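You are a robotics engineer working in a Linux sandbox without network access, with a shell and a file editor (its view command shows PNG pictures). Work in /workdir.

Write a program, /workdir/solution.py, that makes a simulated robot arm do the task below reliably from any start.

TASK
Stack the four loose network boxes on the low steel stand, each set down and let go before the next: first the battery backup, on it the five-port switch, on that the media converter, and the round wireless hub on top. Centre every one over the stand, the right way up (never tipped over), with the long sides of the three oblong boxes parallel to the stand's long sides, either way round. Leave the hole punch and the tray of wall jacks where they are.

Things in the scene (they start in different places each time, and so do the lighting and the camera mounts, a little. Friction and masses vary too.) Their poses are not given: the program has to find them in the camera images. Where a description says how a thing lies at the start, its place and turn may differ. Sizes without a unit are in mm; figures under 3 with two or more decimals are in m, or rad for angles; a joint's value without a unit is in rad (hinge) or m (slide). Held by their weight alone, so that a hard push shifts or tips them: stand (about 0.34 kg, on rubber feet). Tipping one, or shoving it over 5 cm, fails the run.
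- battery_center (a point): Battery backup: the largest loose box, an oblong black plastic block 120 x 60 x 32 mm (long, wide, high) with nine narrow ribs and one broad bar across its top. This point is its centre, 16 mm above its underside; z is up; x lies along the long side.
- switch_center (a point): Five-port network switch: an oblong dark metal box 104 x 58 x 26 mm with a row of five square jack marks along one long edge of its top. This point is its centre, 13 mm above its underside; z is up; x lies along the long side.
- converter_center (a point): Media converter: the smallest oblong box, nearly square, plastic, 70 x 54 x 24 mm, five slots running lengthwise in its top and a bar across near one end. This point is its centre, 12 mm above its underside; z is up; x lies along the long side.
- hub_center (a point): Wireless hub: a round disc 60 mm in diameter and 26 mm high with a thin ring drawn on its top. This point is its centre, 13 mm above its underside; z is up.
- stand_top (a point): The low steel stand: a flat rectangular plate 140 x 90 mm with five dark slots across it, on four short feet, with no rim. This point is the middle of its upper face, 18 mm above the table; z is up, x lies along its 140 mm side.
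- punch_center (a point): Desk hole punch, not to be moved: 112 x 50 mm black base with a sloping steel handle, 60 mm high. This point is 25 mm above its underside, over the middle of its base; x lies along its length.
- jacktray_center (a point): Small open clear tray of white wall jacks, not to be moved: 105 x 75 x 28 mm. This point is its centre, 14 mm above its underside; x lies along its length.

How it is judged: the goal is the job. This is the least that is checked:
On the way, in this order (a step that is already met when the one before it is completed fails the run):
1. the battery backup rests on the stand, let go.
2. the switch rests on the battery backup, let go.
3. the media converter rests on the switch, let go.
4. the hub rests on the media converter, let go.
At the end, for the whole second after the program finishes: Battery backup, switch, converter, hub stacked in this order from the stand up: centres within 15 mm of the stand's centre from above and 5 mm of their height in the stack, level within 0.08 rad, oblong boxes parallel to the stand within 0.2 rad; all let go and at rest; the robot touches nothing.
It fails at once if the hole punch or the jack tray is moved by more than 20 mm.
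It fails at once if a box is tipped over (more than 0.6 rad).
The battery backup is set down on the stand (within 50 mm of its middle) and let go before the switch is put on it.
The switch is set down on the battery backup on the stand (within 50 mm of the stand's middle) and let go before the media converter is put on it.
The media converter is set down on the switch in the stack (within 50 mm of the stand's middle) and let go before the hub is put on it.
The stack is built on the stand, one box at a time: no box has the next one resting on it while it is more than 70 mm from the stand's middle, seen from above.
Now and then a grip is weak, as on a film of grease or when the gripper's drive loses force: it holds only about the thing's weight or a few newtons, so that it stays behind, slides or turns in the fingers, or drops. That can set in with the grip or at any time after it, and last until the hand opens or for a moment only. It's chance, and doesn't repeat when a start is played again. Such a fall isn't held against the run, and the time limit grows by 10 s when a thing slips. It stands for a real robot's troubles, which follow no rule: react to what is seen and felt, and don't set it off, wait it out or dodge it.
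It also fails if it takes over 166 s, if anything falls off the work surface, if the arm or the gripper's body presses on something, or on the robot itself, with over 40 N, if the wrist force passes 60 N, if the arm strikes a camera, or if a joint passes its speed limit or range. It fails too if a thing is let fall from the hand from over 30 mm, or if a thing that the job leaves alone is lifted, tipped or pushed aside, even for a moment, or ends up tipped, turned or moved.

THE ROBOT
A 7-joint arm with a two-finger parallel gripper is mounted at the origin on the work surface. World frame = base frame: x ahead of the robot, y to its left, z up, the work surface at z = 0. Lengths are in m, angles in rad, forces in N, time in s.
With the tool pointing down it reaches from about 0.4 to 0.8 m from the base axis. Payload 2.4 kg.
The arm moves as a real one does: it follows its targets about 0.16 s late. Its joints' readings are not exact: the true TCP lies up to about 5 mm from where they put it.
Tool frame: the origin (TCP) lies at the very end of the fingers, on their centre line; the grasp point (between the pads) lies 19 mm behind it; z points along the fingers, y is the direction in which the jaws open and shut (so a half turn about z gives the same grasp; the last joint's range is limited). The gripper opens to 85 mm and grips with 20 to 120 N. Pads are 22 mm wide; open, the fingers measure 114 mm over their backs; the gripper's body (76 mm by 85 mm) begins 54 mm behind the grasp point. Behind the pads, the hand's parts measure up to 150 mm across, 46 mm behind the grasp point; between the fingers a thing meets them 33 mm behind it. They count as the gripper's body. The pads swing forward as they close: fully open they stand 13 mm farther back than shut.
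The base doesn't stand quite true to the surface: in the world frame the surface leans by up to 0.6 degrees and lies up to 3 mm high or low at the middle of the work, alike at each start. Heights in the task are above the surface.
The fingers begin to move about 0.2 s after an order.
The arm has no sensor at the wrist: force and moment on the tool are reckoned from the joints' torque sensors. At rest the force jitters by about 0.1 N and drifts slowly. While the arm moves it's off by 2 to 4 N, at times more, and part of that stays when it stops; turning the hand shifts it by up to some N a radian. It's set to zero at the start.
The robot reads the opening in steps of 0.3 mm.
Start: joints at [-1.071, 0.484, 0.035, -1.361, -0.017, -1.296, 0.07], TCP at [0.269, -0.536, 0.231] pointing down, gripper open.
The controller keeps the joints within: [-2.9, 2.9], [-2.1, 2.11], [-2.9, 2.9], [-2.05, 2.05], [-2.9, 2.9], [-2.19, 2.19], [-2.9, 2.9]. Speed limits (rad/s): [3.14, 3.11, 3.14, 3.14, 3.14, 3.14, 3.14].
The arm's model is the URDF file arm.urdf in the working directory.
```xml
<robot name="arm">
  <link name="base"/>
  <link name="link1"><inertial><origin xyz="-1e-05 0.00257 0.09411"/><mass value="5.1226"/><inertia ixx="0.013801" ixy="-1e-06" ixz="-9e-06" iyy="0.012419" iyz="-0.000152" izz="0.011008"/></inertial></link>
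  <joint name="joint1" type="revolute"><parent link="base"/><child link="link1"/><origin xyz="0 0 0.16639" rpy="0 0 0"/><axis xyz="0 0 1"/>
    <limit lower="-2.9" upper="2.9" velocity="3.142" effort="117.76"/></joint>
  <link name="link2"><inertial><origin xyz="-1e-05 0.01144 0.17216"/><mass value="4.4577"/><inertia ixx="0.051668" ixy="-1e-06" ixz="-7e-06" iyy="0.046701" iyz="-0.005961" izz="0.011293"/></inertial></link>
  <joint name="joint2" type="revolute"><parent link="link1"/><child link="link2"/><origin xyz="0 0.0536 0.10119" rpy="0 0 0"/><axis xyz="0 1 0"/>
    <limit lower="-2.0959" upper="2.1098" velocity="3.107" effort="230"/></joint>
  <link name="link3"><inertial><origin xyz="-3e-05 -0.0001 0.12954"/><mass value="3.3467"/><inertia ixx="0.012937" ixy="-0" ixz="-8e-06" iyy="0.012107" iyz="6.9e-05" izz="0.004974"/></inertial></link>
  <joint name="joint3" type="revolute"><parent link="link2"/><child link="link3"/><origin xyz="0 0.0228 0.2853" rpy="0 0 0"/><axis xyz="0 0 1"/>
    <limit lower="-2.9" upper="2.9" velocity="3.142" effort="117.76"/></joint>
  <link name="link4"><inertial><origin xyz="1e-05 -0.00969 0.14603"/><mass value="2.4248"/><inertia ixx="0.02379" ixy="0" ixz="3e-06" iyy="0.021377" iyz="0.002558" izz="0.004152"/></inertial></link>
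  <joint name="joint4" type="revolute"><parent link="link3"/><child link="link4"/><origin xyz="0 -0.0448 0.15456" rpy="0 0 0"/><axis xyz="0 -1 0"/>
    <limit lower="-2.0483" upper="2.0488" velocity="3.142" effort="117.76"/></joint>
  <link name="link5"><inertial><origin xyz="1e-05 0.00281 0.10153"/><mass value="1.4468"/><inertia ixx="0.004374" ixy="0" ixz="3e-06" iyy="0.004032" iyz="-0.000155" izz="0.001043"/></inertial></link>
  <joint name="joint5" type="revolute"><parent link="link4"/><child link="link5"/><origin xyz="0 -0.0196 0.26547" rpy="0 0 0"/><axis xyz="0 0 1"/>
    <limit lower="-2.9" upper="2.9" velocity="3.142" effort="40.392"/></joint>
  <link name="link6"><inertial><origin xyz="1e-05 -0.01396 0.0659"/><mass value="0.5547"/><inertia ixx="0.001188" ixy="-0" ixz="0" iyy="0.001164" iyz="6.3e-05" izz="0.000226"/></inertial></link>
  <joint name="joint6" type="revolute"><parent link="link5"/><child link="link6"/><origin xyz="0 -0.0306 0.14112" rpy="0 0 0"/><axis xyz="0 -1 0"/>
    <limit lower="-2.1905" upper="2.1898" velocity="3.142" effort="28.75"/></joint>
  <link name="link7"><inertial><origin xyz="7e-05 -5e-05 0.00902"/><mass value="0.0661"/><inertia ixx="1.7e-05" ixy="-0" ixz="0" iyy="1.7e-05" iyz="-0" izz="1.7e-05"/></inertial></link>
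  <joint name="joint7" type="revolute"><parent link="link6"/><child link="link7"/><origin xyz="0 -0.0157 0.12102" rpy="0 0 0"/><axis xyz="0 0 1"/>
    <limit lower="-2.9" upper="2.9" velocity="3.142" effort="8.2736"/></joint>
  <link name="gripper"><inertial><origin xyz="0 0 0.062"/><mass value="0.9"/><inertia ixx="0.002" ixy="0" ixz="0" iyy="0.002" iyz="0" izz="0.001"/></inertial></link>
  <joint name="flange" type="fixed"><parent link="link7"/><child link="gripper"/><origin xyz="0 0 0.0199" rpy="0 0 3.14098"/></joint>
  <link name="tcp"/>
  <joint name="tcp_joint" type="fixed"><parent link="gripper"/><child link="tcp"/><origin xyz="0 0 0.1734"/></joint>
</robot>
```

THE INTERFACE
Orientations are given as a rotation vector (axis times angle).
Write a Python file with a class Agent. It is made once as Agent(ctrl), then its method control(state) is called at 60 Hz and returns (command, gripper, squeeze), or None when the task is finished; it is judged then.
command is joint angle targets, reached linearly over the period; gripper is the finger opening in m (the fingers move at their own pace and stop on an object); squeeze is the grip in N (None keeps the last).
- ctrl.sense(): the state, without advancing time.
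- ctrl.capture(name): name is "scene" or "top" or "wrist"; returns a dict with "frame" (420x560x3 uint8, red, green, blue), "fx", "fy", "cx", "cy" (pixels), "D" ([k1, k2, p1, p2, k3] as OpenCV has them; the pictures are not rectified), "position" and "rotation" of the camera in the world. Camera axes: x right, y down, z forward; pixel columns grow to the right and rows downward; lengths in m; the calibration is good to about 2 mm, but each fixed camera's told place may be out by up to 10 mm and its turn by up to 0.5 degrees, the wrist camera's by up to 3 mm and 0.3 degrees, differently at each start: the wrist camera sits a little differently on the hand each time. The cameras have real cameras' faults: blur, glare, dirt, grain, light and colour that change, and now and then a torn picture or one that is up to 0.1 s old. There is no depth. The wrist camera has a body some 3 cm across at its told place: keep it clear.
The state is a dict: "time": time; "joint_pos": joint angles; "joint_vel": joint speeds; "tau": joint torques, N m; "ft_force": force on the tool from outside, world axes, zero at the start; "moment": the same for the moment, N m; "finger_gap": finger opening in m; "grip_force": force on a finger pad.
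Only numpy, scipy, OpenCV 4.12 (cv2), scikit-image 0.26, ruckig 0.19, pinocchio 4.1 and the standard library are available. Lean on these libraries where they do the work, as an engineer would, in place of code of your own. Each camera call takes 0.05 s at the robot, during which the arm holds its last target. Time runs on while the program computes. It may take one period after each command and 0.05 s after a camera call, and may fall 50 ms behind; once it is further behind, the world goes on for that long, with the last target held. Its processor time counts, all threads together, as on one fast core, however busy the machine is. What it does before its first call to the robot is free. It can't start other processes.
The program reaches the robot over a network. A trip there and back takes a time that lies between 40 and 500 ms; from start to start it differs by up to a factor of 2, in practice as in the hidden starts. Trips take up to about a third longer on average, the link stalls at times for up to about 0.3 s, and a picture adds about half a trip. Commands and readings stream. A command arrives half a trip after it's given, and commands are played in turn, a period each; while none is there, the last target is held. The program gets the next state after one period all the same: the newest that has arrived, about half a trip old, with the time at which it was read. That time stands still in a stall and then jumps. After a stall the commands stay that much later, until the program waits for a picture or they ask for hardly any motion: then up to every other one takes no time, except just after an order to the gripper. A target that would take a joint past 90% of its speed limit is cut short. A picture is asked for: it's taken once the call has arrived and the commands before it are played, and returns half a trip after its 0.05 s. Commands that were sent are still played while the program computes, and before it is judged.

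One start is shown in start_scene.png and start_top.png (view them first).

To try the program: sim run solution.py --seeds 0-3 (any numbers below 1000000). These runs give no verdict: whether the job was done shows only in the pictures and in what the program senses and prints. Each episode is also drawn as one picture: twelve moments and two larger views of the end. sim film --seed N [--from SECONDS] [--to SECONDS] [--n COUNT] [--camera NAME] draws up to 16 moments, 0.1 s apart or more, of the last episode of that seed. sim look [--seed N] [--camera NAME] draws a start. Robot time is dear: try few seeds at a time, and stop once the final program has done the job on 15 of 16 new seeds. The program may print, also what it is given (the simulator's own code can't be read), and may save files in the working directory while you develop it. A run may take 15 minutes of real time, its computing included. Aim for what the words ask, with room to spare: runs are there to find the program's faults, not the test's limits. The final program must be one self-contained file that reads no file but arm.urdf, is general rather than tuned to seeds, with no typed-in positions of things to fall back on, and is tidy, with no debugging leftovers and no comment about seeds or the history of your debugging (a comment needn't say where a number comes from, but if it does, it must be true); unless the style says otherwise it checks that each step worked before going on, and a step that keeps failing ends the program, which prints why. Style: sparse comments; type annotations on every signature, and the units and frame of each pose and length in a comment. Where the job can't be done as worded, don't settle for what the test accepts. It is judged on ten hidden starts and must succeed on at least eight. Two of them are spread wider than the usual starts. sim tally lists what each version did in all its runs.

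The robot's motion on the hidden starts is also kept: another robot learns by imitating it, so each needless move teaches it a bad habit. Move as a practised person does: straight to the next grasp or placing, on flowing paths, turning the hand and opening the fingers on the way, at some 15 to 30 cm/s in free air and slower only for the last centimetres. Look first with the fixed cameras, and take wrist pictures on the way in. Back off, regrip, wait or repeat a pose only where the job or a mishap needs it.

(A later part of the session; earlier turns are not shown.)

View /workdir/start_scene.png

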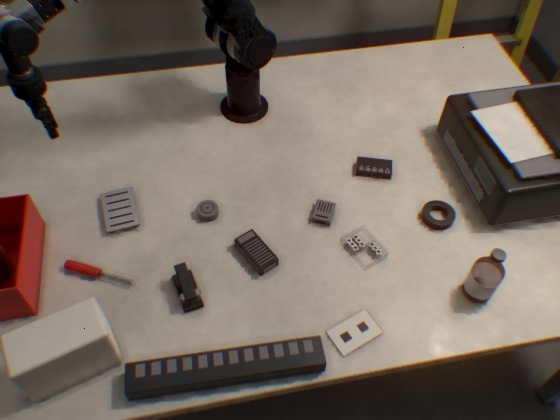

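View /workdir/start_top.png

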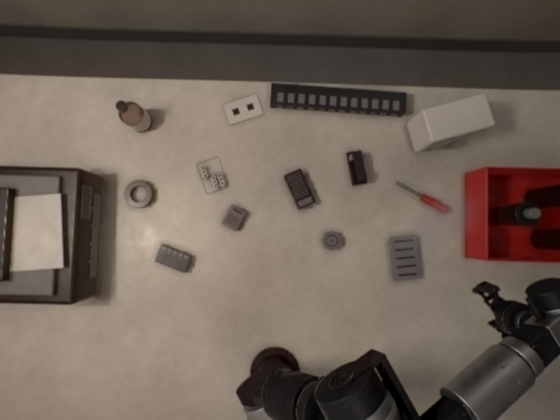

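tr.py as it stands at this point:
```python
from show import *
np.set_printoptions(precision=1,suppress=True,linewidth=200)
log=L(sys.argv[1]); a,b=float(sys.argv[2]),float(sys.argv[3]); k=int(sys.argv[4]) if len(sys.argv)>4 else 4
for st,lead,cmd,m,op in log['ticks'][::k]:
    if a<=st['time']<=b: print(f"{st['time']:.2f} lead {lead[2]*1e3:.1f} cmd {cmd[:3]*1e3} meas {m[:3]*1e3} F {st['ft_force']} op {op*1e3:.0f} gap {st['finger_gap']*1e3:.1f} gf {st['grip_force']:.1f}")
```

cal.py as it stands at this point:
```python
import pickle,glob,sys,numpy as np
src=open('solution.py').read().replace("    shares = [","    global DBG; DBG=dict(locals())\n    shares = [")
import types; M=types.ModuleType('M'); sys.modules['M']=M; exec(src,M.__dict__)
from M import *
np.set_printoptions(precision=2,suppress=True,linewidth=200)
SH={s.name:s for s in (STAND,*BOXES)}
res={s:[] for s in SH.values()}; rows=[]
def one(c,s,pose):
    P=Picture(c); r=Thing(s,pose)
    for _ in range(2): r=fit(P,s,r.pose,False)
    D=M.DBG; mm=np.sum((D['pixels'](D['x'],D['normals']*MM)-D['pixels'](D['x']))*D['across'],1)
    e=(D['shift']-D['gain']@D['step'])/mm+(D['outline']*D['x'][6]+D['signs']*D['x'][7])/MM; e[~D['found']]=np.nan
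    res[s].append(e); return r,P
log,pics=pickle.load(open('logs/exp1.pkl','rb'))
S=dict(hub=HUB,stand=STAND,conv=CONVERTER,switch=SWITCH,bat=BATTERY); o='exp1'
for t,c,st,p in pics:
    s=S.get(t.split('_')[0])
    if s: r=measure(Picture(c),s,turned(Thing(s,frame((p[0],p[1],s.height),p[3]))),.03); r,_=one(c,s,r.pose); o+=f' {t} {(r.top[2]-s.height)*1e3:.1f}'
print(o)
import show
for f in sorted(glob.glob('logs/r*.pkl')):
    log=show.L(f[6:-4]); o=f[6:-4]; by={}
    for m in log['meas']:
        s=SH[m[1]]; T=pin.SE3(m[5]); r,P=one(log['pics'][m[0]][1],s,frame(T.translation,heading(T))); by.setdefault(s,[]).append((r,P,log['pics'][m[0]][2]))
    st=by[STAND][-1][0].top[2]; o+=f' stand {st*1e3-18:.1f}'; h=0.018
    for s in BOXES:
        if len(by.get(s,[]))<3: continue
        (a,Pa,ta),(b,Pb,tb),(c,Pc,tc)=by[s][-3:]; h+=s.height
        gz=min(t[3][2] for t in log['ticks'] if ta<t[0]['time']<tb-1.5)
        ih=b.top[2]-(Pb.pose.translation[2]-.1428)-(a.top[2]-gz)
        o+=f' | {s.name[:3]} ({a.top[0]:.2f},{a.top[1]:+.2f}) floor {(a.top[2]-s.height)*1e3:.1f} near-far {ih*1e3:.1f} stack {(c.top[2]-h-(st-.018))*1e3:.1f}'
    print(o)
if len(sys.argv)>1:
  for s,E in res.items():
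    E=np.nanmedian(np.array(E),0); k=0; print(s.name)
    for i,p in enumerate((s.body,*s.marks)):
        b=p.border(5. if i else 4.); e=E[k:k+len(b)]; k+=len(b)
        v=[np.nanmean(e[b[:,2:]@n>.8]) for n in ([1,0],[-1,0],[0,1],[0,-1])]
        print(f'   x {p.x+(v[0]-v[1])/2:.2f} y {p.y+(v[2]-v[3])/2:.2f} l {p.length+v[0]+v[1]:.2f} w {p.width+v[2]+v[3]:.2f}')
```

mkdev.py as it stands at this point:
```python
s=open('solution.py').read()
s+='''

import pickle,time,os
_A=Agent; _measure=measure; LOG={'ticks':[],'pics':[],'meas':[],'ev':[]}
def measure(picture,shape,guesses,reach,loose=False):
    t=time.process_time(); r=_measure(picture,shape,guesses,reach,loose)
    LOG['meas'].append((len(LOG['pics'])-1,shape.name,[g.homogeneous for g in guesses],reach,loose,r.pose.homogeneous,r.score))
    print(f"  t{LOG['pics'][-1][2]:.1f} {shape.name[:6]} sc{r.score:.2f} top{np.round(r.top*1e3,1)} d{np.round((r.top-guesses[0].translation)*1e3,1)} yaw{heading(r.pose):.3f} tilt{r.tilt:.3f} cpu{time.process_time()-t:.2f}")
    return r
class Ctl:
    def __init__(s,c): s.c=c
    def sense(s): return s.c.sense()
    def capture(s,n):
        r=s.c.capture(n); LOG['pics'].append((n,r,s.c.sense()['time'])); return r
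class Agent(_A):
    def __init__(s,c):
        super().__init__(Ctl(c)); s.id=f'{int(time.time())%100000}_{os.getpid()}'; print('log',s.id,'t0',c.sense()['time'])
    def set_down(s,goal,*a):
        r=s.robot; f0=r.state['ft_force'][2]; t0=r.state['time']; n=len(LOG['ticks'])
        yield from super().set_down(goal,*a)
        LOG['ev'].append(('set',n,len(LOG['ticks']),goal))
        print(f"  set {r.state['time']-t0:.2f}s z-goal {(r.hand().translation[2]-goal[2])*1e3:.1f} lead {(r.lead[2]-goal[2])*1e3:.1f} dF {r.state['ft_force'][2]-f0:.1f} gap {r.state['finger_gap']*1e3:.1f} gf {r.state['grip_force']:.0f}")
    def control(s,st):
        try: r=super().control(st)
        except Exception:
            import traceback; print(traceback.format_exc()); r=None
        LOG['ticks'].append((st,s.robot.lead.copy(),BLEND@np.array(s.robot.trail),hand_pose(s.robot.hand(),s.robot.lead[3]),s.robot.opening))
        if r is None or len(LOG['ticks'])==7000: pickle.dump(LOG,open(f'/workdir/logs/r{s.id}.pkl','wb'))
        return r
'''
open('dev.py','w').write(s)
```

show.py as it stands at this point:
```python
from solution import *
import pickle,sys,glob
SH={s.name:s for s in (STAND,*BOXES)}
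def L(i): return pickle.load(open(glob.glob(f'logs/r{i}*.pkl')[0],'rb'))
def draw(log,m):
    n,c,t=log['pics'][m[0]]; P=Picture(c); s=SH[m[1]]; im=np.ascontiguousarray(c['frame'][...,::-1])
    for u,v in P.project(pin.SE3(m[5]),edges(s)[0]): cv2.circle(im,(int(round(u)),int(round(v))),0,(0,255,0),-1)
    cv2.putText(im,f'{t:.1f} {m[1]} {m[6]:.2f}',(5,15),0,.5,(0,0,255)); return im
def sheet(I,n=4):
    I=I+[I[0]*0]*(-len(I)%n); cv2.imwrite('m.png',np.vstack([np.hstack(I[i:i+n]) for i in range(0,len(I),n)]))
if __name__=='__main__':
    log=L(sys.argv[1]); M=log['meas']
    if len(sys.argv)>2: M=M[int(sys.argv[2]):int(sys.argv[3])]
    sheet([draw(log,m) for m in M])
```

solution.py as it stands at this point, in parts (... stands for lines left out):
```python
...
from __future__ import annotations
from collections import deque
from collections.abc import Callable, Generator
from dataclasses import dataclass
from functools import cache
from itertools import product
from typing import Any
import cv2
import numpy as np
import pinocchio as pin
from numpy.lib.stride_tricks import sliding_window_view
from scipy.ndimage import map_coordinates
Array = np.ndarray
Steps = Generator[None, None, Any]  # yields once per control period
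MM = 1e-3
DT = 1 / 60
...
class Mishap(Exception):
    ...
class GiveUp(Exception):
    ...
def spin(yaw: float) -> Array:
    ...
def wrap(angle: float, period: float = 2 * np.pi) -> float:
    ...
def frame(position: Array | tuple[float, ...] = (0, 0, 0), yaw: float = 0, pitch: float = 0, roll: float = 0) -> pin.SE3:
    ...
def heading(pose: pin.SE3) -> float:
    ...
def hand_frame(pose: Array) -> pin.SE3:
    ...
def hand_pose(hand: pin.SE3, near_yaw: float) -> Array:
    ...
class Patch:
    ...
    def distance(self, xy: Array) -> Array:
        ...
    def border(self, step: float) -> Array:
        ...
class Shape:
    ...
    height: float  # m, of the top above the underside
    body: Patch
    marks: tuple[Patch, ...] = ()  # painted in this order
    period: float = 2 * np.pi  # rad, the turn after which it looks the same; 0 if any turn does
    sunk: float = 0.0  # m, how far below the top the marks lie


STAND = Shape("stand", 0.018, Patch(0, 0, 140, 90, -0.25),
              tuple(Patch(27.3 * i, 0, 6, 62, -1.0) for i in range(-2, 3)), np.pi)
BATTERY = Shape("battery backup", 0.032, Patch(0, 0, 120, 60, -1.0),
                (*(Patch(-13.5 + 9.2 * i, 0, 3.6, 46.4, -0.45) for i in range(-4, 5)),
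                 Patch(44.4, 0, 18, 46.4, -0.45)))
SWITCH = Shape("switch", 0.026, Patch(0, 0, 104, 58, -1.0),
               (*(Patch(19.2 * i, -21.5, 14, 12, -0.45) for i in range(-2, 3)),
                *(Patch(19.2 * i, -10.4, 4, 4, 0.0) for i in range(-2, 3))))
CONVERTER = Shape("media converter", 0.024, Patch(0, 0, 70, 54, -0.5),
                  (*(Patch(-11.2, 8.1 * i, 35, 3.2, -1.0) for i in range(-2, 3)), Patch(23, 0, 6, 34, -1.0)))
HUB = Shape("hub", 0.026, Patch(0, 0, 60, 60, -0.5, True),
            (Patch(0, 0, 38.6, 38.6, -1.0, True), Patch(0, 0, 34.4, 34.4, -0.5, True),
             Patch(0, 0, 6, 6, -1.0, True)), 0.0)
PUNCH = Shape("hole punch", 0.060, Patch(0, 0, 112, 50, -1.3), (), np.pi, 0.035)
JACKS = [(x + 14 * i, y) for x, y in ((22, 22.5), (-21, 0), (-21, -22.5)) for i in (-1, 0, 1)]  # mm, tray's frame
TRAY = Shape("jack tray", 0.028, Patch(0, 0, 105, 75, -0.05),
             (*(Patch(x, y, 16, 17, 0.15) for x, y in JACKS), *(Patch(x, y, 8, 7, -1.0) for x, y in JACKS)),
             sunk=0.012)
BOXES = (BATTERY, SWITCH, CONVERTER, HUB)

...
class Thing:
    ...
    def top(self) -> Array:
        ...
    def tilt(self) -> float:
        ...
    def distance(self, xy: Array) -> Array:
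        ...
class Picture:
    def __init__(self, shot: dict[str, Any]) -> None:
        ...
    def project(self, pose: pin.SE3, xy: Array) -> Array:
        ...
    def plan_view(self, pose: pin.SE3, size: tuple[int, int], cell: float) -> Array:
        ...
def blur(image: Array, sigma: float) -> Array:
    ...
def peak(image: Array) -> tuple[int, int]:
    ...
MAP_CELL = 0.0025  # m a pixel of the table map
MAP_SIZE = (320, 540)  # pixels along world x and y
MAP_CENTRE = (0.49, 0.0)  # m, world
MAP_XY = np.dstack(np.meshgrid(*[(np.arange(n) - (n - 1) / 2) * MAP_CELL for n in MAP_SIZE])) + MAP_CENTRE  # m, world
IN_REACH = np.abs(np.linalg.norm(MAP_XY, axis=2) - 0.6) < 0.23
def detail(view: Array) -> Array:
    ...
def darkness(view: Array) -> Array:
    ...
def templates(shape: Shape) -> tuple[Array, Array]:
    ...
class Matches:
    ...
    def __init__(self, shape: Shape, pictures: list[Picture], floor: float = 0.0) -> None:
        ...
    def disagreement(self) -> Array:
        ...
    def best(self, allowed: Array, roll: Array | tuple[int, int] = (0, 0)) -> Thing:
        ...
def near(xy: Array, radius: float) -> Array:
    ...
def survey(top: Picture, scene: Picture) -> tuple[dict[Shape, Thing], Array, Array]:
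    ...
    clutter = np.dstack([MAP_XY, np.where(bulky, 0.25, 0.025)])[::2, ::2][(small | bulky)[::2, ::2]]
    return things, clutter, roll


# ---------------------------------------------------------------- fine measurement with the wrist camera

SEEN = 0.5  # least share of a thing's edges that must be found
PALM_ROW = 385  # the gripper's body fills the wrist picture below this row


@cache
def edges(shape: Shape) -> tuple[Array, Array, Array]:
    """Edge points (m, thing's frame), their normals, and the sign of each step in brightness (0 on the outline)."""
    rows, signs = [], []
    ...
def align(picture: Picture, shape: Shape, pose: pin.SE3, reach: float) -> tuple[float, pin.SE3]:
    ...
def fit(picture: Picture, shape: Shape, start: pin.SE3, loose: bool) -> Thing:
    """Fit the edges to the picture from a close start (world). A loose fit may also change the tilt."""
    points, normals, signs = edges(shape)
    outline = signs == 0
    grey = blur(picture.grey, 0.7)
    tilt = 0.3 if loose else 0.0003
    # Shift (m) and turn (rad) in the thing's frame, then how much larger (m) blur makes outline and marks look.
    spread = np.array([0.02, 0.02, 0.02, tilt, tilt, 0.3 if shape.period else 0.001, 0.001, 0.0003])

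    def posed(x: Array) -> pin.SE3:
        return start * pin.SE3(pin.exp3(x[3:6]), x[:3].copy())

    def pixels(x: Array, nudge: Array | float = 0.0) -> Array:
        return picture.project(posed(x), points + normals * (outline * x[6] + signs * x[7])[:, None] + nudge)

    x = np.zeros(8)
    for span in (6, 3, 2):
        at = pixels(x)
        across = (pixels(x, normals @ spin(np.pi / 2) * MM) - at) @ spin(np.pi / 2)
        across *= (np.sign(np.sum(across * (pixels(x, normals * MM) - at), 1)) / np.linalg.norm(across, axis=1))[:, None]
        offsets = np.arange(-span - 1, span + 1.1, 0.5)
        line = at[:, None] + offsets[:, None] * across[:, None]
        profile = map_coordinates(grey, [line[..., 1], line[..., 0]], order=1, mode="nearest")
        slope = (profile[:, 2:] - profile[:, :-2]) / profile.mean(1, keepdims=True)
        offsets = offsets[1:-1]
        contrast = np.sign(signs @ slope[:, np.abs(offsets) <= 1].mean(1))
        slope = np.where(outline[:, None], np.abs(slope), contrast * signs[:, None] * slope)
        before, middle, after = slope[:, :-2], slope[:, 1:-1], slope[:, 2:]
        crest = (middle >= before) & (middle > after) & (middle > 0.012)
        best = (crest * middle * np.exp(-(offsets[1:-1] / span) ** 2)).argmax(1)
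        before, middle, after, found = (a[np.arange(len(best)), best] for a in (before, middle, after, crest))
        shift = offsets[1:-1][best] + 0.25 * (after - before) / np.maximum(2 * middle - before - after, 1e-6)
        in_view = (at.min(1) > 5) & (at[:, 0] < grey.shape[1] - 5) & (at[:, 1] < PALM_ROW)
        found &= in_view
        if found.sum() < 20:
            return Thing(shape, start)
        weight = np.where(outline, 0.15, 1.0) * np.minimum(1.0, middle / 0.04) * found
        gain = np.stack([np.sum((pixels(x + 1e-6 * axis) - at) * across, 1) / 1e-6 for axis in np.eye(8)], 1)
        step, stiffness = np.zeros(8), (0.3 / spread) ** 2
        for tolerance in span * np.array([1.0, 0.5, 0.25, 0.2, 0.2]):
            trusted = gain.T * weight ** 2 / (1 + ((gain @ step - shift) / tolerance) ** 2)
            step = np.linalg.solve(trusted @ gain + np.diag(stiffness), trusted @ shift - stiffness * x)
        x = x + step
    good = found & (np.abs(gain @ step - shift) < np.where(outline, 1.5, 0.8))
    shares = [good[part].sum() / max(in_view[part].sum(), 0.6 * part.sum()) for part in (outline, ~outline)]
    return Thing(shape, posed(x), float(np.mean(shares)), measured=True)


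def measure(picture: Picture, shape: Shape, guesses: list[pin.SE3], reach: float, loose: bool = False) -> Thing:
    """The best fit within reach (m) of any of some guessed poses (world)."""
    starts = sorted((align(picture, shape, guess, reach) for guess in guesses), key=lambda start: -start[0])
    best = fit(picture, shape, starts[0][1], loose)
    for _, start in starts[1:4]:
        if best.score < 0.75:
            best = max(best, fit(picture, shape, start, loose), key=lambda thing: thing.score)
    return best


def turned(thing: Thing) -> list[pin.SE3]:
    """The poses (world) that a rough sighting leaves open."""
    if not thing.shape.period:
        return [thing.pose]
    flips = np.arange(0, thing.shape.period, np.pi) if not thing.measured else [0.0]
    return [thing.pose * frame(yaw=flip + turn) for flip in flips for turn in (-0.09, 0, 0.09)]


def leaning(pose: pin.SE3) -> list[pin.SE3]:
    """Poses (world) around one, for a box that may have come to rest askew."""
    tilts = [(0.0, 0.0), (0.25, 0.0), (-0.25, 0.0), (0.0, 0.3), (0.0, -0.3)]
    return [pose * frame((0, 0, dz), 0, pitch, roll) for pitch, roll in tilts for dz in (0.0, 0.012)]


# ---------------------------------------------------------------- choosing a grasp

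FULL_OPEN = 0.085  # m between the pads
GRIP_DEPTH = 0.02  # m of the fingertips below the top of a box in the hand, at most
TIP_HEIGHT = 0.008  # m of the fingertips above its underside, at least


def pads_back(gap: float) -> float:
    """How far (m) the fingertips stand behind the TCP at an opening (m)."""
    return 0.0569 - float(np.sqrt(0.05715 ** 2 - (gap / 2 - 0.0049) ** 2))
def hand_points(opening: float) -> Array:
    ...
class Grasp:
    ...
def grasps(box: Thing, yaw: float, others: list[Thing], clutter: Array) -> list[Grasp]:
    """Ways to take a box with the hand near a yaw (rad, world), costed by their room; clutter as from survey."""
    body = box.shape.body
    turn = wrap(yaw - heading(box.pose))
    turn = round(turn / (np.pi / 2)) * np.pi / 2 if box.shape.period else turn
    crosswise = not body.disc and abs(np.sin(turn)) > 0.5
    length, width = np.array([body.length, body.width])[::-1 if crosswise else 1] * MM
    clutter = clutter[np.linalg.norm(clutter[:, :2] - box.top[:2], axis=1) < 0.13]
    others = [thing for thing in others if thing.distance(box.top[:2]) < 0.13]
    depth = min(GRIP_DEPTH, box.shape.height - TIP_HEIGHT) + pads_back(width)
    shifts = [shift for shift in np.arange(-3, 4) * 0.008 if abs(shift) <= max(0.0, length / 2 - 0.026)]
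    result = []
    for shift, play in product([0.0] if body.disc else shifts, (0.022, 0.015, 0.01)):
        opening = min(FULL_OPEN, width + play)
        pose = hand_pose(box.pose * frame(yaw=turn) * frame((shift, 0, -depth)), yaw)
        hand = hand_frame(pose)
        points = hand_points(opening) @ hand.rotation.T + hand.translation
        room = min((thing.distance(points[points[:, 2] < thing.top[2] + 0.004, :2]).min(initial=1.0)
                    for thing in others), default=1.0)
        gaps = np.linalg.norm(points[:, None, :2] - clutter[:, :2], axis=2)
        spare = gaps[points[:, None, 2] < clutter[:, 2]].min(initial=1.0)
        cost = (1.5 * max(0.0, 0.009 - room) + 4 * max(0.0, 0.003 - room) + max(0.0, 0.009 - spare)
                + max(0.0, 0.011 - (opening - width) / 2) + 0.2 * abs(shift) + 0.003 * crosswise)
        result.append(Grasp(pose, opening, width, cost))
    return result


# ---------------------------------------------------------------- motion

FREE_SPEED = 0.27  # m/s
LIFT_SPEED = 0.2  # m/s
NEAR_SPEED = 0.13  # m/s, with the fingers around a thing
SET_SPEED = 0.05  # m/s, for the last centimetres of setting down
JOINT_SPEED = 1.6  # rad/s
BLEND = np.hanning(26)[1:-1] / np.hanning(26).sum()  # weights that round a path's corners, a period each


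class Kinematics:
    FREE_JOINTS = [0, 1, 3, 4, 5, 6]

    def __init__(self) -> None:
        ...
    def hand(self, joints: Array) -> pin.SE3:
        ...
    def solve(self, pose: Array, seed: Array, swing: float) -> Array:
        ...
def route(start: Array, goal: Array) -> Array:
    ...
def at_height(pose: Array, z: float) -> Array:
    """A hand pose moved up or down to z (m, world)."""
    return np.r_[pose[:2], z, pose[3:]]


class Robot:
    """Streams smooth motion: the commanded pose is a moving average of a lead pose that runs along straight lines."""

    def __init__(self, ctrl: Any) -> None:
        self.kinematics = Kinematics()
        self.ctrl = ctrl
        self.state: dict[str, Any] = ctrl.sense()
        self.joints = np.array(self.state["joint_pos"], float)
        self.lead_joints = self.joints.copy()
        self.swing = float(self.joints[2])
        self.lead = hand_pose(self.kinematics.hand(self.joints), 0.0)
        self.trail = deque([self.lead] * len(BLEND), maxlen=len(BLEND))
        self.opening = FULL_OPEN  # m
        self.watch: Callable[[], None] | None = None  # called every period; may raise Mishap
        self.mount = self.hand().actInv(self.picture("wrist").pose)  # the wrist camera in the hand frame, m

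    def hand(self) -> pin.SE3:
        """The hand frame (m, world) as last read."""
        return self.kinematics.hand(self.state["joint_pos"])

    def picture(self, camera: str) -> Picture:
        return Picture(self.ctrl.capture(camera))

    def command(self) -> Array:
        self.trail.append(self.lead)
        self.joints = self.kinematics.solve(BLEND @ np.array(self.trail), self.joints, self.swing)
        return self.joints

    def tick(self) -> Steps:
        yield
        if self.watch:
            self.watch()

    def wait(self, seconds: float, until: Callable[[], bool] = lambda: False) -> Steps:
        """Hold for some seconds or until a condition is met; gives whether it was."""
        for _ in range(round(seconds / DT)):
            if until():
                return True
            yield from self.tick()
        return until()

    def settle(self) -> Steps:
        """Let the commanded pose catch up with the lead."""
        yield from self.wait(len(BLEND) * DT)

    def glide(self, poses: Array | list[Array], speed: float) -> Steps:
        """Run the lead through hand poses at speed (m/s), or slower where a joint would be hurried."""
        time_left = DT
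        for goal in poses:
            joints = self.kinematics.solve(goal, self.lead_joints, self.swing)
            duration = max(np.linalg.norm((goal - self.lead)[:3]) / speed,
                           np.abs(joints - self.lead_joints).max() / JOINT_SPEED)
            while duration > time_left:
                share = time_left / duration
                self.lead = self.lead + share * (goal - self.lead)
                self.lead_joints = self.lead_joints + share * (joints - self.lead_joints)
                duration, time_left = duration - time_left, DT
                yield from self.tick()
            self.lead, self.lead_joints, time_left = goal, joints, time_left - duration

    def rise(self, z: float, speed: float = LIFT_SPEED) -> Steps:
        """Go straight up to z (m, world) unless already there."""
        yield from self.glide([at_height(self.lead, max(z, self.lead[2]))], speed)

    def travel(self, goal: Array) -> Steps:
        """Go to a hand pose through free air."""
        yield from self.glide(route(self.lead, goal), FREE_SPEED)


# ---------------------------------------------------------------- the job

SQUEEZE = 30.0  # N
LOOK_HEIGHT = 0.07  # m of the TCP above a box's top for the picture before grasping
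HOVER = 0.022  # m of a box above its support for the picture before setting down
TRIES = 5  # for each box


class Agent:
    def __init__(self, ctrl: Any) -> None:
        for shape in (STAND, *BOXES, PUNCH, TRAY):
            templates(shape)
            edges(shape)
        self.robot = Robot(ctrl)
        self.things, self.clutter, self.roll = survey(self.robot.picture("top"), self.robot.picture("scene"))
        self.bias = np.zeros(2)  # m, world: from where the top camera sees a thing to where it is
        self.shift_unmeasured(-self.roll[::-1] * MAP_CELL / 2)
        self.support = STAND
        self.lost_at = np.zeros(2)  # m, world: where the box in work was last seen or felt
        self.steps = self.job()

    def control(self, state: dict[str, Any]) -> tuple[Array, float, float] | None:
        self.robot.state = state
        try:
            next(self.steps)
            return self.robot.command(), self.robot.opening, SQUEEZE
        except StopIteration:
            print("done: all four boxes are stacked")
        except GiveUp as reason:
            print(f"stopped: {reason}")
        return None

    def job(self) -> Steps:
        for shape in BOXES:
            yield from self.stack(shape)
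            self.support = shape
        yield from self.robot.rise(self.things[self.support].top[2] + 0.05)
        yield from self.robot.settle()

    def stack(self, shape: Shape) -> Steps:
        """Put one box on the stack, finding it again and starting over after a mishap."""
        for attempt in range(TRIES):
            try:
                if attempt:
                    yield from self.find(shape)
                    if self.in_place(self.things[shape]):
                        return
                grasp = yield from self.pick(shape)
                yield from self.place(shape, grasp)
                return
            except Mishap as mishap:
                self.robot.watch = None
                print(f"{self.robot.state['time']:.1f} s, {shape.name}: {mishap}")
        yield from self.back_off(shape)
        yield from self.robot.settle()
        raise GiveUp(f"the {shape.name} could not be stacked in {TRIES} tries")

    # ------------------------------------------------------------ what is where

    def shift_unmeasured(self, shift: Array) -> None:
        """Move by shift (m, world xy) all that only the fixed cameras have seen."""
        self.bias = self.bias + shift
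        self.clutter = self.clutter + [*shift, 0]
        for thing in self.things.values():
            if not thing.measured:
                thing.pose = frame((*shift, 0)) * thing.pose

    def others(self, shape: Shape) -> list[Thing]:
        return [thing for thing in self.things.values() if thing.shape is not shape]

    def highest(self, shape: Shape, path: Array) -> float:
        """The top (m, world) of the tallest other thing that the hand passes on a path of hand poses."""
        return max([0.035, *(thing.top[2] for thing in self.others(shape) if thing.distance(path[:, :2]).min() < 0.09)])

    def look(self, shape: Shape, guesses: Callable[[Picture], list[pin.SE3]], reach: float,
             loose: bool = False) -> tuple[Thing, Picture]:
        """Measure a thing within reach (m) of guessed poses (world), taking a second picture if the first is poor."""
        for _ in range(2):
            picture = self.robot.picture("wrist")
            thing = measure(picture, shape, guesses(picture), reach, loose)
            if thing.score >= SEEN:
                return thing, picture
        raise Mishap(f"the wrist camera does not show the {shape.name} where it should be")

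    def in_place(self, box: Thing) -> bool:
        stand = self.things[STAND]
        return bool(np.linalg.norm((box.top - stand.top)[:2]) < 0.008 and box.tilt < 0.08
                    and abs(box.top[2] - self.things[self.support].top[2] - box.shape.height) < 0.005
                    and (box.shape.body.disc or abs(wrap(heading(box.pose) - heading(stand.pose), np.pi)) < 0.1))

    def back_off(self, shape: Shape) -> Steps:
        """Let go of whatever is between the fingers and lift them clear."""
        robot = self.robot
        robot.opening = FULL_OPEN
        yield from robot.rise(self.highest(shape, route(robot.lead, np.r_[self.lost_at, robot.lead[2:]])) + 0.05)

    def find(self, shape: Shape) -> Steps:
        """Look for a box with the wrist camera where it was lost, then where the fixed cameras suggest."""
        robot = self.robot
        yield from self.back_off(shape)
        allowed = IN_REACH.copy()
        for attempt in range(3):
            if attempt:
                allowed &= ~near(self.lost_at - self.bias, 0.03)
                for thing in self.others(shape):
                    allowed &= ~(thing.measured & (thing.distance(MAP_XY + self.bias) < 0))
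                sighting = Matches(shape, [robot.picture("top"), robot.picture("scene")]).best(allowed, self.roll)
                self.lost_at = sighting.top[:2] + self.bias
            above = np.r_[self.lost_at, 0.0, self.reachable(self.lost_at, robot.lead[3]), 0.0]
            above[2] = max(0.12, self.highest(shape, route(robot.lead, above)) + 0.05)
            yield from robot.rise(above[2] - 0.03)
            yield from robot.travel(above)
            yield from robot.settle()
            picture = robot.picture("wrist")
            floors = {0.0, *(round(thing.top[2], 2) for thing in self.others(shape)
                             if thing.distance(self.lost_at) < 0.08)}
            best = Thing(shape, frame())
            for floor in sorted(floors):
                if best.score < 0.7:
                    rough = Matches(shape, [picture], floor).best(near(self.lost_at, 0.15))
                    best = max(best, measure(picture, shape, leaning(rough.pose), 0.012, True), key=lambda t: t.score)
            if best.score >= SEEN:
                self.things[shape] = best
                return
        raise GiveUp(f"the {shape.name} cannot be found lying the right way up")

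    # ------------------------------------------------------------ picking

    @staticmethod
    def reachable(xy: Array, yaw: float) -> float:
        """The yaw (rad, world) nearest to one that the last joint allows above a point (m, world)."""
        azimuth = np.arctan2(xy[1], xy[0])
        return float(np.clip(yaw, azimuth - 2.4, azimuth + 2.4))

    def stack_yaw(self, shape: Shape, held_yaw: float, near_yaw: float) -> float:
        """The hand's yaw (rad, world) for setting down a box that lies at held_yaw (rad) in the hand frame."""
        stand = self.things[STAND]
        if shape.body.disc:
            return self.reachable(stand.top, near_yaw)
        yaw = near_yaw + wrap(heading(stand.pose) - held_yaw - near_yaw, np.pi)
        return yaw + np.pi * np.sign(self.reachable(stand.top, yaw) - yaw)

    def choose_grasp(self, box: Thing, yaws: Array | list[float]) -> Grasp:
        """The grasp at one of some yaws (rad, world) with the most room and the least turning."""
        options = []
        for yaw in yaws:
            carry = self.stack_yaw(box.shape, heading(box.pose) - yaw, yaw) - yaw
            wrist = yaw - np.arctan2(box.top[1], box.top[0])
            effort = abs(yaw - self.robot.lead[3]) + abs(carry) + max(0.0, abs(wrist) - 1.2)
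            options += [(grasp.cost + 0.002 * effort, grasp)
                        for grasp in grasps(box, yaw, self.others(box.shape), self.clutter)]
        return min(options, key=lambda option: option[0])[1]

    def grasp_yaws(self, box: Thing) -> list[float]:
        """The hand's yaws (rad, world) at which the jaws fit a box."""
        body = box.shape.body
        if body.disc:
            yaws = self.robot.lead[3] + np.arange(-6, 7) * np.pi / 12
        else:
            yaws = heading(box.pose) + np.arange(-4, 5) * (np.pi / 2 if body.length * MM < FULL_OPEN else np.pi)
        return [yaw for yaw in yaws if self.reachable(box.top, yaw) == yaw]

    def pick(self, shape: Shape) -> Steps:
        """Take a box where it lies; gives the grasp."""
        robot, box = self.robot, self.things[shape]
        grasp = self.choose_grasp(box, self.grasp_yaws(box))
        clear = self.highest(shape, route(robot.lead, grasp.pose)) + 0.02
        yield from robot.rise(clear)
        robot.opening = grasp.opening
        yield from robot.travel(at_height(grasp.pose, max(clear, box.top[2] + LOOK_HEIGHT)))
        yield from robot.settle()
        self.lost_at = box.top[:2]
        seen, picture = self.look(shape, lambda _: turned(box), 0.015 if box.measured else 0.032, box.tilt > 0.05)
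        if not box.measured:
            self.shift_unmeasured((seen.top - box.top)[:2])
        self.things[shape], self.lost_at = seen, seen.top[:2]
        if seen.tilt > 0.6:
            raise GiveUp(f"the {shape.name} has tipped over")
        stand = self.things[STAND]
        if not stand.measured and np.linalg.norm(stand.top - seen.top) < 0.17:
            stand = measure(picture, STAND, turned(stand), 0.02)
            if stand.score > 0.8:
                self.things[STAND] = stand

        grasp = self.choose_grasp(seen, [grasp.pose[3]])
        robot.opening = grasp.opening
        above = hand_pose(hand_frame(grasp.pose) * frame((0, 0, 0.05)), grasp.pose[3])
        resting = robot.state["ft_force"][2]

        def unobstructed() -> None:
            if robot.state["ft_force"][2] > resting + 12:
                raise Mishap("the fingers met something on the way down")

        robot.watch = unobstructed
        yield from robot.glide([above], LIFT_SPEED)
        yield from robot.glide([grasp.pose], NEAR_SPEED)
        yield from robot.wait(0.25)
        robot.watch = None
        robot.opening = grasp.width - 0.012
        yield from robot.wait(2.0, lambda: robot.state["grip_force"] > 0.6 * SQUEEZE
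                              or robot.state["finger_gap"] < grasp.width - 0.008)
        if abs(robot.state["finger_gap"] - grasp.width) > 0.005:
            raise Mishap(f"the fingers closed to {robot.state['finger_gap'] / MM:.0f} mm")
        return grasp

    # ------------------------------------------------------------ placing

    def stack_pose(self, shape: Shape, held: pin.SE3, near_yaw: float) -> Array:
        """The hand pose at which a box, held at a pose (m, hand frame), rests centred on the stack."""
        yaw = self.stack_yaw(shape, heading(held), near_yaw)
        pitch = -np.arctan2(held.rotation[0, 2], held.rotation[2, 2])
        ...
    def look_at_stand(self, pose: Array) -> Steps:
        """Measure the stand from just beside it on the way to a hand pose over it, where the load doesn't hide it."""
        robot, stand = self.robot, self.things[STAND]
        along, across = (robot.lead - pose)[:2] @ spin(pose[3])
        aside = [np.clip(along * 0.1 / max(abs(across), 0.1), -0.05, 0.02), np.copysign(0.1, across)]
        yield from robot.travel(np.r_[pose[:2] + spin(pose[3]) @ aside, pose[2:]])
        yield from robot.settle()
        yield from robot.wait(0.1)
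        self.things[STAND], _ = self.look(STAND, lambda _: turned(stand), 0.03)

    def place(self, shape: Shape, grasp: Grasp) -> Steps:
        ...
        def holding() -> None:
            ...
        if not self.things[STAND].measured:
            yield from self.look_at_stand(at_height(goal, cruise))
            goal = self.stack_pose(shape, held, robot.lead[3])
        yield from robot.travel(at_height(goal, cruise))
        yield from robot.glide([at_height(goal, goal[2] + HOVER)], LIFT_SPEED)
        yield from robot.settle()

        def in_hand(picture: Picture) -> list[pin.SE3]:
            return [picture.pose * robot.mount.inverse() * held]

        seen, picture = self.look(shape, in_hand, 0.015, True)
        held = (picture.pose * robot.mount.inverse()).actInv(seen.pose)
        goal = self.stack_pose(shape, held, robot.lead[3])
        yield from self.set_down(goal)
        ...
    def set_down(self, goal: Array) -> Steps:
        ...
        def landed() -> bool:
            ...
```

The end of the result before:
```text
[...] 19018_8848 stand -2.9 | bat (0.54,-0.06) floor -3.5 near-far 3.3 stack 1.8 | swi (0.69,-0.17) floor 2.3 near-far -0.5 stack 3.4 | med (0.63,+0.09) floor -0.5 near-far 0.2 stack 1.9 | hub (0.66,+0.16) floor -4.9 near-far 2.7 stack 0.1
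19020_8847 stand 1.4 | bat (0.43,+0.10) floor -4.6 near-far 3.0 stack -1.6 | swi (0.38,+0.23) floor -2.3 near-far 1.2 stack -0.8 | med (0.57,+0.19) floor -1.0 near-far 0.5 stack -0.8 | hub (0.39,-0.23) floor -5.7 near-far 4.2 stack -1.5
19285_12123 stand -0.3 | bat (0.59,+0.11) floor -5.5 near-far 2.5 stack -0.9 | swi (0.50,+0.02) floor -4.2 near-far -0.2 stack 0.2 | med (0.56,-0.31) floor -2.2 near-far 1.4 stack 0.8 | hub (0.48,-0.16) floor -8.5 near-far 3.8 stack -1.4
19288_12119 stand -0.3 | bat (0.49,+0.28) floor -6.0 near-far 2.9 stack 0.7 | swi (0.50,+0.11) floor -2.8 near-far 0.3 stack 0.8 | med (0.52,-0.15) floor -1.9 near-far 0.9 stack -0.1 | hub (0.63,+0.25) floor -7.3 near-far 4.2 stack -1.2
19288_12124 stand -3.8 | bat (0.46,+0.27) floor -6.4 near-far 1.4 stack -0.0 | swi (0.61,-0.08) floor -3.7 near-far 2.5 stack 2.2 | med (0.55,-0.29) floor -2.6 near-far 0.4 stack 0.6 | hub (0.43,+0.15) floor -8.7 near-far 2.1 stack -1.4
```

```bash
cd /workdir; sed -i 's/^    E=np.nanmedian/    E=np.nanmedian/; s/for s,E in res.items():/for s,E in res.items():/' cal.py; python cal.py 1 2>&1 | tail -n +7 | grep -v -e Warn -e nanm
```

```text
Traceback (most recent call last):
  File "/workdir/cal.py", line 23, in <module>
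    for m in log['meas']:
             ~~~^^^^^^^^
TypeError: list indices must be integers or slices, not str
```

```bash
cd /workdir; rm logs/rect.pkl; python cal.py 1 2>&1 | tail -n +7 | grep -v -e Warn -e nanm
```

```text
stand
   x 0.02 y 0.30 l 140.80 w 90.37
   x -54.58 y -0.12 l 5.75 w 62.09
   x -27.30 y -0.08 l 5.85 w 62.09
   x 0.00 y -0.06 l 5.63 w 61.92
   x 27.28 y 0.01 l 5.81 w 62.40
   x 54.60 y 0.04 l 5.92 w 62.47
battery backup
   x -0.27 y 0.08 l 120.01 w 59.60
   x -50.26 y -0.15 l 3.24 w 46.61
   x -41.08 y -0.21 l 3.37 w 46.80
   x -31.90 y -0.12 l 3.16 w 46.69
   x -22.68 y -0.04 l 3.23 w 46.80
   x -13.49 y -0.06 l 3.33 w 46.82
   x -4.32 y -0.02 l 3.07 w 46.57
   x 4.90 y 0.04 l 3.18 w 46.75
   x 14.08 y 0.04 l 3.33 w 46.81
   x 23.25 y 0.07 l 3.11 w 46.54
   x 44.60 y 0.11 l 18.46 w 46.83
switch
   x 0.38 y -0.25 l 103.74 w 57.65
   x -38.36 y -21.46 l 14.24 w 12.06
   x -19.22 y -21.48 l 14.28 w 12.15
   x 0.05 y -21.51 l 14.22 w 12.15
   x 19.17 y -21.51 l 14.21 w 12.24
   x 38.38 y -21.49 l 14.21 w 12.30
   x -38.36 y -10.42 l 3.76 w 3.68
   x -19.17 y -10.47 l 3.75 w 3.52
   x -0.00 y -10.49 l 3.68 w 3.53
   x 19.30 y -10.45 l 3.53 w 3.29
   x 38.41 y -10.46 l 3.50 w 3.42
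media converter
   x -0.10 y 0.05 l 69.07 w 53.37
   x -11.29 y -16.20 l 34.30 w 2.82
   x -11.26 y -8.09 l 34.48 w 2.98
   x -11.27 y 0.01 l 34.57 w 3.04
   x -11.27 y 8.08 l 34.37 w 2.84
   x -11.29 y 16.18 l 34.54 w 3.05
   x 23.06 y -0.03 l 5.96 w 34.03
hub
   x 0.13 y 0.08 l 59.21 w 59.82
   x 0.10 y -0.05 l 39.04 w 38.97
   x -0.15 y 0.07 l 34.09 w 34.00
   x -0.12 y -0.14 l 5.96 w 5.68
```

```bash
cd /workdir; python tr.py 19288_12124 30.1 31.2 6 | cut -c1-150; python - <<'E'
s=open('solution.py').read()
def rep(a,b):
    global s
    assert s.count(a)==1,a
    s=s.replace(a,b)
def between(a,b,new):
    global s
    i=s.index(a); j=s.index(b,i); s=s[:i]+new+s[j:]
between('STAND = Shape','PUNCH =','''STAND = Shape("stand", 0.018, Patch(0, 0, 140, 90, -0.25),
              tuple(Patch(27.25 * i, 0, 5.8, 62.1, -1.0) for i in range(-2, 3)), np.pi)
BATTERY = Shape("battery backup", 0.032, Patch(0, 0, 120, 60, -1.0),
                (*(Patch(-13.1 + 9.1 * i, 0, 3.2, 46.3, -0.45) for i in range(-4, 5)),
                 Patch(44.45, 0, 18.3, 46.3, -0.45)))
SWITCH = Shape("switch", 0.026, Patch(0, 0, 104, 58, -1.0),
               (*(Patch(19.2 * i, -21.4, 14.2, 12.2, -0.45) for i in range(-2, 3)),
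                *(Patch(19.2 * i, -10.35, 3.6, 3.6, 0.0) for i in range(-2, 3))))
CONVERTER = Shape("media converter", 0.024, Patch(0, 0, 70, 54, -0.5),
                  (*(Patch(-11.2, 8.08 * i, 34.4, 3.0, -1.0) for i in range(-2, 3)), Patch(23.1, 0, 6, 34, -1.0)))
HUB = Shape("hub", 0.026, Patch(0, 0, 60, 60, -0.5, True),
            (Patch(0, 0, 38.2, 38.2, -1.0, True), Patch(0, 0, 33.6, 33.6, -0.5, True),
             Patch(0, 0, 5.8, 5.8, -1.0, True)), 0.0)
''')
between('def fit(','    x = np.zeros(8)','''def fit(picture: Picture, shape: Shape, start: pin.SE3, give: tuple[float, float]) -> Thing:
    """Fit the edges from a close start (world); give (rad) is how far it may tilt about and across the jaws' axis."""
    points, normals, signs = edges(shape)
    outline = signs == 0
    grey = blur(picture.grey, 0.7)
    axes = frame(yaw=heading(start.actInv(picture.pose))).rotation
    # Shift (m), tilts and turn (rad), then how much larger (m) outline and marks look than they are.
    spread = np.array([0.02, 0.02, 0.02, *give, 0.3 if shape.period else 0.0, 0.001, 0.0003]) + 1e-5

    def posed(x: Array) -> pin.SE3:
        return start * pin.SE3(pin.exp3(axes @ x[3:6]), x[:3].copy())

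    def pixels(x: Array, nudge: Array | float = 0.0) -> Array:
        return picture.project(posed(x), points + normals * (outline * x[6] + signs * x[7])[:, None] + nudge)

''')
rep("        weight = np.where(outline, 0.15","        # The rounded outline is a poor guide to distance, so it counts for little beside the marks.\n        weight = np.where(outline, 0.15")
between('def measure(','def turned','''def measure(picture: Picture, shape: Shape, guesses: list[pin.SE3], reach: float,
            give: tuple[float, float] = RIGID) -> Thing:
    """The best fit within reach (m) of any of some guessed poses (world); give as for fit."""
    starts = sorted((align(picture, shape, guess, reach) for guess in guesses), key=lambda start: -start[0])
    best = Thing(shape, guesses[0])
    for _, start in starts[:4]:
        if best.score < 0.7:
            best = max(best, fit(picture, shape, start, give), key=score_of)
    if give != RIGID and best.tilt < LEVEL:
        return fit(picture, shape, frame(best.top, heading(best.pose)), RIGID)
    return best


def track(picture: Picture, shape: Shape, expected: pin.SE3) -> Thing:
    """Measure a box between the fingers: at its expected pose (world) or, failing that, slid or turned from it."""
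    box = measure(picture, shape, [expected], 0.004, PIVOTS)
    if box.score > 0.7:
        return box
    jaws = frame(yaw=heading(expected.actInv(picture.pose)))
    slipped = [expected * frame((0, 0, -drop)) * jaws * frame(roll=tilt) * jaws.inverse()
               for drop in (0.0, 0.006, 0.012) for tilt in np.arange(-3, 4) * 0.15]
    return max(box, measure(picture, shape, slipped, 0.015, PIVOTS), key=score_of)


def score_of(thing: Thing) -> float:
    return thing.score


''')
rep("PALM_ROW = 385","LEVEL = 0.05  # rad; a smaller tilt is taken for none\nRIGID, PIVOTS, LOOSE = (0.0, 0.0), (0.3, 0.0), (0.3, 0.3)  # how a fit may tilt\nPALM_ROW = 385")
rep("    shifts = [shift for","""    floor = box.top[2] - box.shape.height
    if floor < 0.008:  # on the table, whose height the arm knows about as well as the camera does
        depth += 0.6 * floor
    shifts = [shift for""")
between('    def look(','    def in_place','''    def look(self, read: Callable[[Picture], Thing]) -> tuple[Thing, Picture]:
        """Read a thing from a wrist picture, taking a second picture if the first is poor."""
        for _ in range(2):
            picture = self.robot.picture("wrist")
            thing = read(picture)
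            if thing.score >= SEEN:
                return thing, picture
        raise Mishap(f"the wrist camera does not show the {thing.shape.name} where it should be")

''')
rep("0.012, True), key=lambda t: t.score)","0.012, LOOSE), key=score_of)")
rep("""        seen, picture = self.look(shape, lambda _: turned(box), 0.015 if box.measured else 0.032, box.tilt > 0.05)
""","""        reach, give = 0.015 if box.measured else 0.032, LOOSE if box.tilt > LEVEL else RIGID
        seen, picture = self.look(lambda picture: measure(picture, shape, turned(box), reach, give))
""")
rep("self.look(STAND, lambda _: turned(stand), 0.03)","self.look(lambda picture: measure(picture, STAND, turned(stand), 0.03))")
between("        robot.opening = grasp.width - 0.012","    # ------------------------------------------------------------ placing",'''        yield from self.grip(grasp)
        return grasp

    def grip(self, grasp: Grasp) -> Steps:
        """Close the fingers on a box, and again if they don't press properly."""
        robot = self.robot

        def firm() -> bool:
            return robot.state["grip_force"] > 0.6 * SQUEEZE

        for _ in range(3):
            robot.opening = grasp.width - 0.012
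            yield from robot.wait(2.0, lambda: robot.state["finger_gap"] < grasp.width + 0.002)
            yield from robot.wait(0.6, firm)
            if abs(robot.state["finger_gap"] - grasp.width) > 0.004:
                raise Mishap(f"the fingers closed to {robot.state['finger_gap'] / MM:.0f} mm")
            if firm():
                return
            print(f"{robot.state['time']:.1f} s: weak grip, gripping again")
            robot.opening = grasp.opening
            yield from self.opened(grasp)
        raise Mishap("the grip stays weak")

    def opened(self, grasp: Grasp) -> Steps:
        """Wait for the fingers to come off the box."""
        if not (yield from self.robot.wait(2.0, lambda: self.robot.state["finger_gap"] > grasp.width + 0.006)):
            raise GiveUp("the gripper does not open")

''')
s=s[:s.index("\n        def in_hand(")]+'''        to_hand = robot.mount.inverse()
        seen, picture = self.look(lambda picture: track(picture, shape, picture.pose * to_hand * held))
        held = (picture.pose * to_hand).actInv(seen.pose)
        # The stand was measured from further off than the boxes on it, so its height is less sure.
        yield from self.set_down(self.stack_pose(shape, held, robot.lead[3]), 0.003 if self.support is STAND else 0.0015)
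        robot.watch = None
        robot.opening = grasp.opening
        yield from robot.wait(0.2)
        expected = frame(robot.hand().act(held.translation), robot.lead[3] + heading(held))
        self.things[shape], _ = self.look(lambda picture: track(picture, shape, expected))
        yield from self.opened(grasp)
        if not self.in_place(self.things[shape]):
            raise Mishap("it does not sit squarely on the stack")

    def set_down(self, goal: Array, margin: float) -> Steps:
        """Lower the load to a margin (m) above the hand pose where it should land, then creep until it is felt to."""
        robot = self.robot
        forces: list[float] = []

        def landed() -> bool:
            forces.append(robot.state["ft_force"][2])
            return len(forces) > 20 and forces[-1] > np.median(forces[:20]) + 3.5

        def lower() -> Steps:
            yield from robot.glide([at_height(goal, goal[2] + 0.01), at_height(goal, goal[2] + margin)], SET_SPEED)
            yield from robot.glide([at_height(goal, goal[2] - 0.005)], CREEP_SPEED)
            yield from robot.wait(0.5)

        for _ in lower():
            if landed():
                break
            yield
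        robot.lead = at_height(robot.lead, robot.hand().translation[2])
'''
rep("JOINT_SPEED = 1.6","CREEP_SPEED = 0.005  # m/s, for the last millimetres\nJOINT_SPEED = 1.6")
rep("SQUEEZE = 30.0","SQUEEZE = 22.0")
open('solution.py','w').write(s)

s=open('mkdev.py').read()
s=s.replace("reach,loose=False)","reach,loose=RIGID)")
s=s.replace("    def control(s,st):","    def control(s,st):\n        if len(LOG['pics'])!=s.np: s.np=len(LOG['pics']); s.dump()")
s=s.replace("class Agent(_A):","""class Agent(_A):
    np=0; nt=0; k=0; nm=0
    def dump(s):
        with open(f'/workdir/logs/r{s.id}.pkl','ab') as f: pickle.dump({'ticks':LOG['ticks'][s.nt:],'pics':LOG['pics'][s.k:],'meas':LOG['meas'][s.nm:]},f)
        s.nt,s.k,s.nm=len(LOG['ticks']),len(LOG['pics']),len(LOG['meas'])""")
s=s.replace("        if r is None or len(LOG['ticks'])==7000: pickle.dump(LOG,open(f'/workdir/logs/r{s.id}.pkl','wb'))","        if r is None or len(LOG['ticks'])%20==0: s.dump()")
open('mkdev.py','w').write(s)
s=open('show.py').read()
s=s.replace("def L(i): return pickle.load(open(glob.glob(f'logs/r{i}*.pkl')[0],'rb'))","""def L(i):
    f=open(glob.glob(f'logs/r{i}*.pkl')[0],'rb'); o={'ticks':[],'pics':[],'meas':[]}
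    while f.peek(1):
        d=pickle.load(f)
        for k in o: o[k]+=d[k]
    return o""")
open('show.py','w').write(s)
E
sed -i 's/r.pose,False)/r.pose,RIGID)/' cal.py; python cal.py
cat > t9.py <<'E'
from show import *
import time
rng=np.random.default_rng(0); R={s:[] for s in BOXES}; F=[]
for f in sorted(glob.glob('logs/r*.pkl'))[:6]:
    log=L(f[6:-4])
    for m in log['meas']:
        s=SH[m[1]]; P=Picture(log['pics'][m[0]][1]); T=pin.SE3(m[5]); T=frame(T.translation,heading(T))
        if s is STAND: continue
        D=P.pose.translation[2]-T.translation[2]
        if D>.17:
            for o in BOXES:
                if o is not s: F.append((round(measure(P,o,turned(Thing(o,frame((*T.translation[:2],o.height),heading(T)))),.032).score,2),o.name[:3],s.name[:3]))
            continue
        T=fit(P,s,T,RIGID).pose; jaws=frame(yaw=heading(T.actInv(P.pose)))
        for k in range(3):
            dz,dx,tl=(rng.uniform(0,.013),rng.normal()*.002,rng.normal()*.15*(k-1)) if k else (rng.normal()*.002,rng.normal()*.002,0)
            G=T*jaws*frame(roll=tl)*frame((rng.normal()*.0015,dx,dz))*jaws.inverse()
            r=track(P,s,G); R[s].append((k,dz*1e3,tl,r.score,np.linalg.norm((r.top-T.translation)[:2])*1e3,(r.top-T.translation)[2]*1e3,r.tilt))
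np.set_printoptions(precision=2,suppress=True)
for s,r in R.items():
    r=np.array(r); bad=(r[:,4]>2)|(abs(r[:,5])>1)|(r[:,6]>.02); print(s.name,len(r),'min score',r[:,3].min()); print(r[bad])
print(sorted(F)[::-1][:12])
E
python t9.py
```

```text
30.16 lead -8.2 cmd [429.4 151.7   0.8] meas [429.5 151.7  49.4] F [3.1 0.  0.1] op 82 gap 82.1 gf 0.0
30.26 lead -8.2 cmd [429.4 151.7  -6.3] meas [429.  151.5  32.9] F [ 4.4 -0.5  0.3] op 82 gap 82.1 gf 0.0
30.36 lead -8.2 cmd [429.4 151.7  -8.1] meas [428.9 151.5  18.8] F [3.7 0.7 0.5] op 48 gap 82.1 gf 0.0
30.42 lead -8.2 cmd [429.4 151.7  -8.2] meas [428.9 151.6  11.2] F [ 3.2 -0.3 -0.6] op 48 gap 82.1 gf 0.0
30.56 lead -8.2 cmd [429.4 151.7  -8.2] meas [428.7 151.6  -2.7] F [ 3.8  0.8 -0.2] op 48 gap 82.1 gf 0.0
30.66 lead -8.2 cmd [429.4 151.7  -8.2] meas [428.8 151.7  -6.9] F [ 3.3  1.1 -0.2] op 48 gap 82.1 gf 0.0
30.76 lead -8.2 cmd [429.4 151.7  -8.2] meas [429.3 151.9  -7.6] F [ 3.6  1.  -0.1] op 48 gap 71.8 gf 0.0
30.85 lead 5.2 cmd [429.4 151.7  -8. ] meas [429.7 149.1  -6.2] F [-5.  -8.9 47. ] op 85 gap 61.5 gf 23.7
30.96 lead 25.2 cmd [429.4 151.7  -4.2] meas [429.9 148.2  -5.7] F [-3.6 -8.4 31. ] op 85 gap 59.6 gf 25.8
31.06 lead 45.2 cmd [429.4 151.7   8.1] meas [429.9 148.2  -5.7] F [-3.7 -8.2 31.2] op 85 gap 59.6 gf 25.9
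31.16 lead 65.2 cmd [429.4 151.7  26.8] meas [429.9 148.2  -5.7] F [-3.6 -8.4 30.7] op 85 gap 59.6 gf 25.7
exp1 hub -1.1 hub -1.1 hub_low -0.1 stand -0.5 stand -0.2 stand_low 0.4 conv -0.8 conv -0.9 conv_low -0.6 switch -2.8 switch -2.5 switch_low -1.5 bat -2.0 bat -1.2 bat_low -0.4
19018_8848 stand -2.6 | bat (0.54,-0.06) floor -1.2 near-far 1.8 stack 2.5 | swi (0.69,-0.17) floor 2.0 near-far -0.0 stack 2.9 | med (0.63,+0.09) floor -0.1 near-far -0.1 stack 1.8 | hub (0.66,+0.16) floor -1.1 near-far 0.8 stack 1.7
19020_8847 stand 1.7 | bat (0.43,+0.10) floor -2.6 near-far 2.2 stack -0.6 | swi (0.38,+0.23) floor -2.1 near-far 1.0 stack -1.2 | med (0.57,+0.19) floor -0.4 near-far 0.2 stack -0.7 | hub (0.39,-0.23) floor -1.8 near-far 2.1 stack 0.0
19285_12123 stand 0.0 | bat (0.59,+0.11) floor -3.3 near-far 1.5 stack 0.1 | swi (0.50,+0.02) floor -4.8 near-far 0.3 stack -0.1 | med (0.56,-0.31) floor -1.6 near-far 0.8 stack 0.6 | hub (0.48,-0.16) floor -4.4 near-far 1.8 stack 0.2
19288_12119 stand 0.1 | bat (0.49,+0.28) floor -3.6 near-far 1.2 stack 0.8 | swi (0.50,+0.11) floor -2.9 near-far 0.7 stack 0.5 | med (0.52,-0.15) floor -1.3 near-far 0.7 stack -0.1 | hub (0.63,+0.25) floor -3.2 near-far 2.2 stack 0.3
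19288_12124 stand -3.4 | bat (0.46,+0.27) floor -4.3 near-far 0.4 stack 0.8 | swi (0.61,-0.08) floor -4.1 near-far 2.6 stack 1.5 | med (0.55,-0.29) floor -1.8 near-far 0.0 stack 0.5 | hub (0.43,+0.15) floor -5.0 near-far 0.5 stack 0.1
battery backup 30 min score 0.7163489736070381
[[ 1.    9.68 -0.    0.72  8.99  0.14  0.  ]
 [ 0.   -3.06  0.    0.77  9.02 -0.15  0.  ]
 [ 2.    0.23  0.15  0.73  4.56  0.03  0.  ]]
switch 30 min score 0.49214285714285716
[[ 2.    8.46 -0.03  0.58  1.71 -1.81  0.08]]
media converter 30 min score 0.7940476190476191
[]
hub 30 min score 0.6718578635665716
[]
[(0.66, 'med', 'bat'), (0.63, 'med', 'bat'), (0.6, 'med', 'swi'), (0.57, 'swi', 'bat'), (0.56, 'med', 'bat'), (0.54, 'med', 'bat'), (0.53, 'swi', 'bat'), (0.5, 'swi', 'med'), (0.49, 'swi', 'bat'), (0.49, 'med', 'swi'), (0.47, 'med', 'swi'), (0.46, 'med', 'bat')]
```

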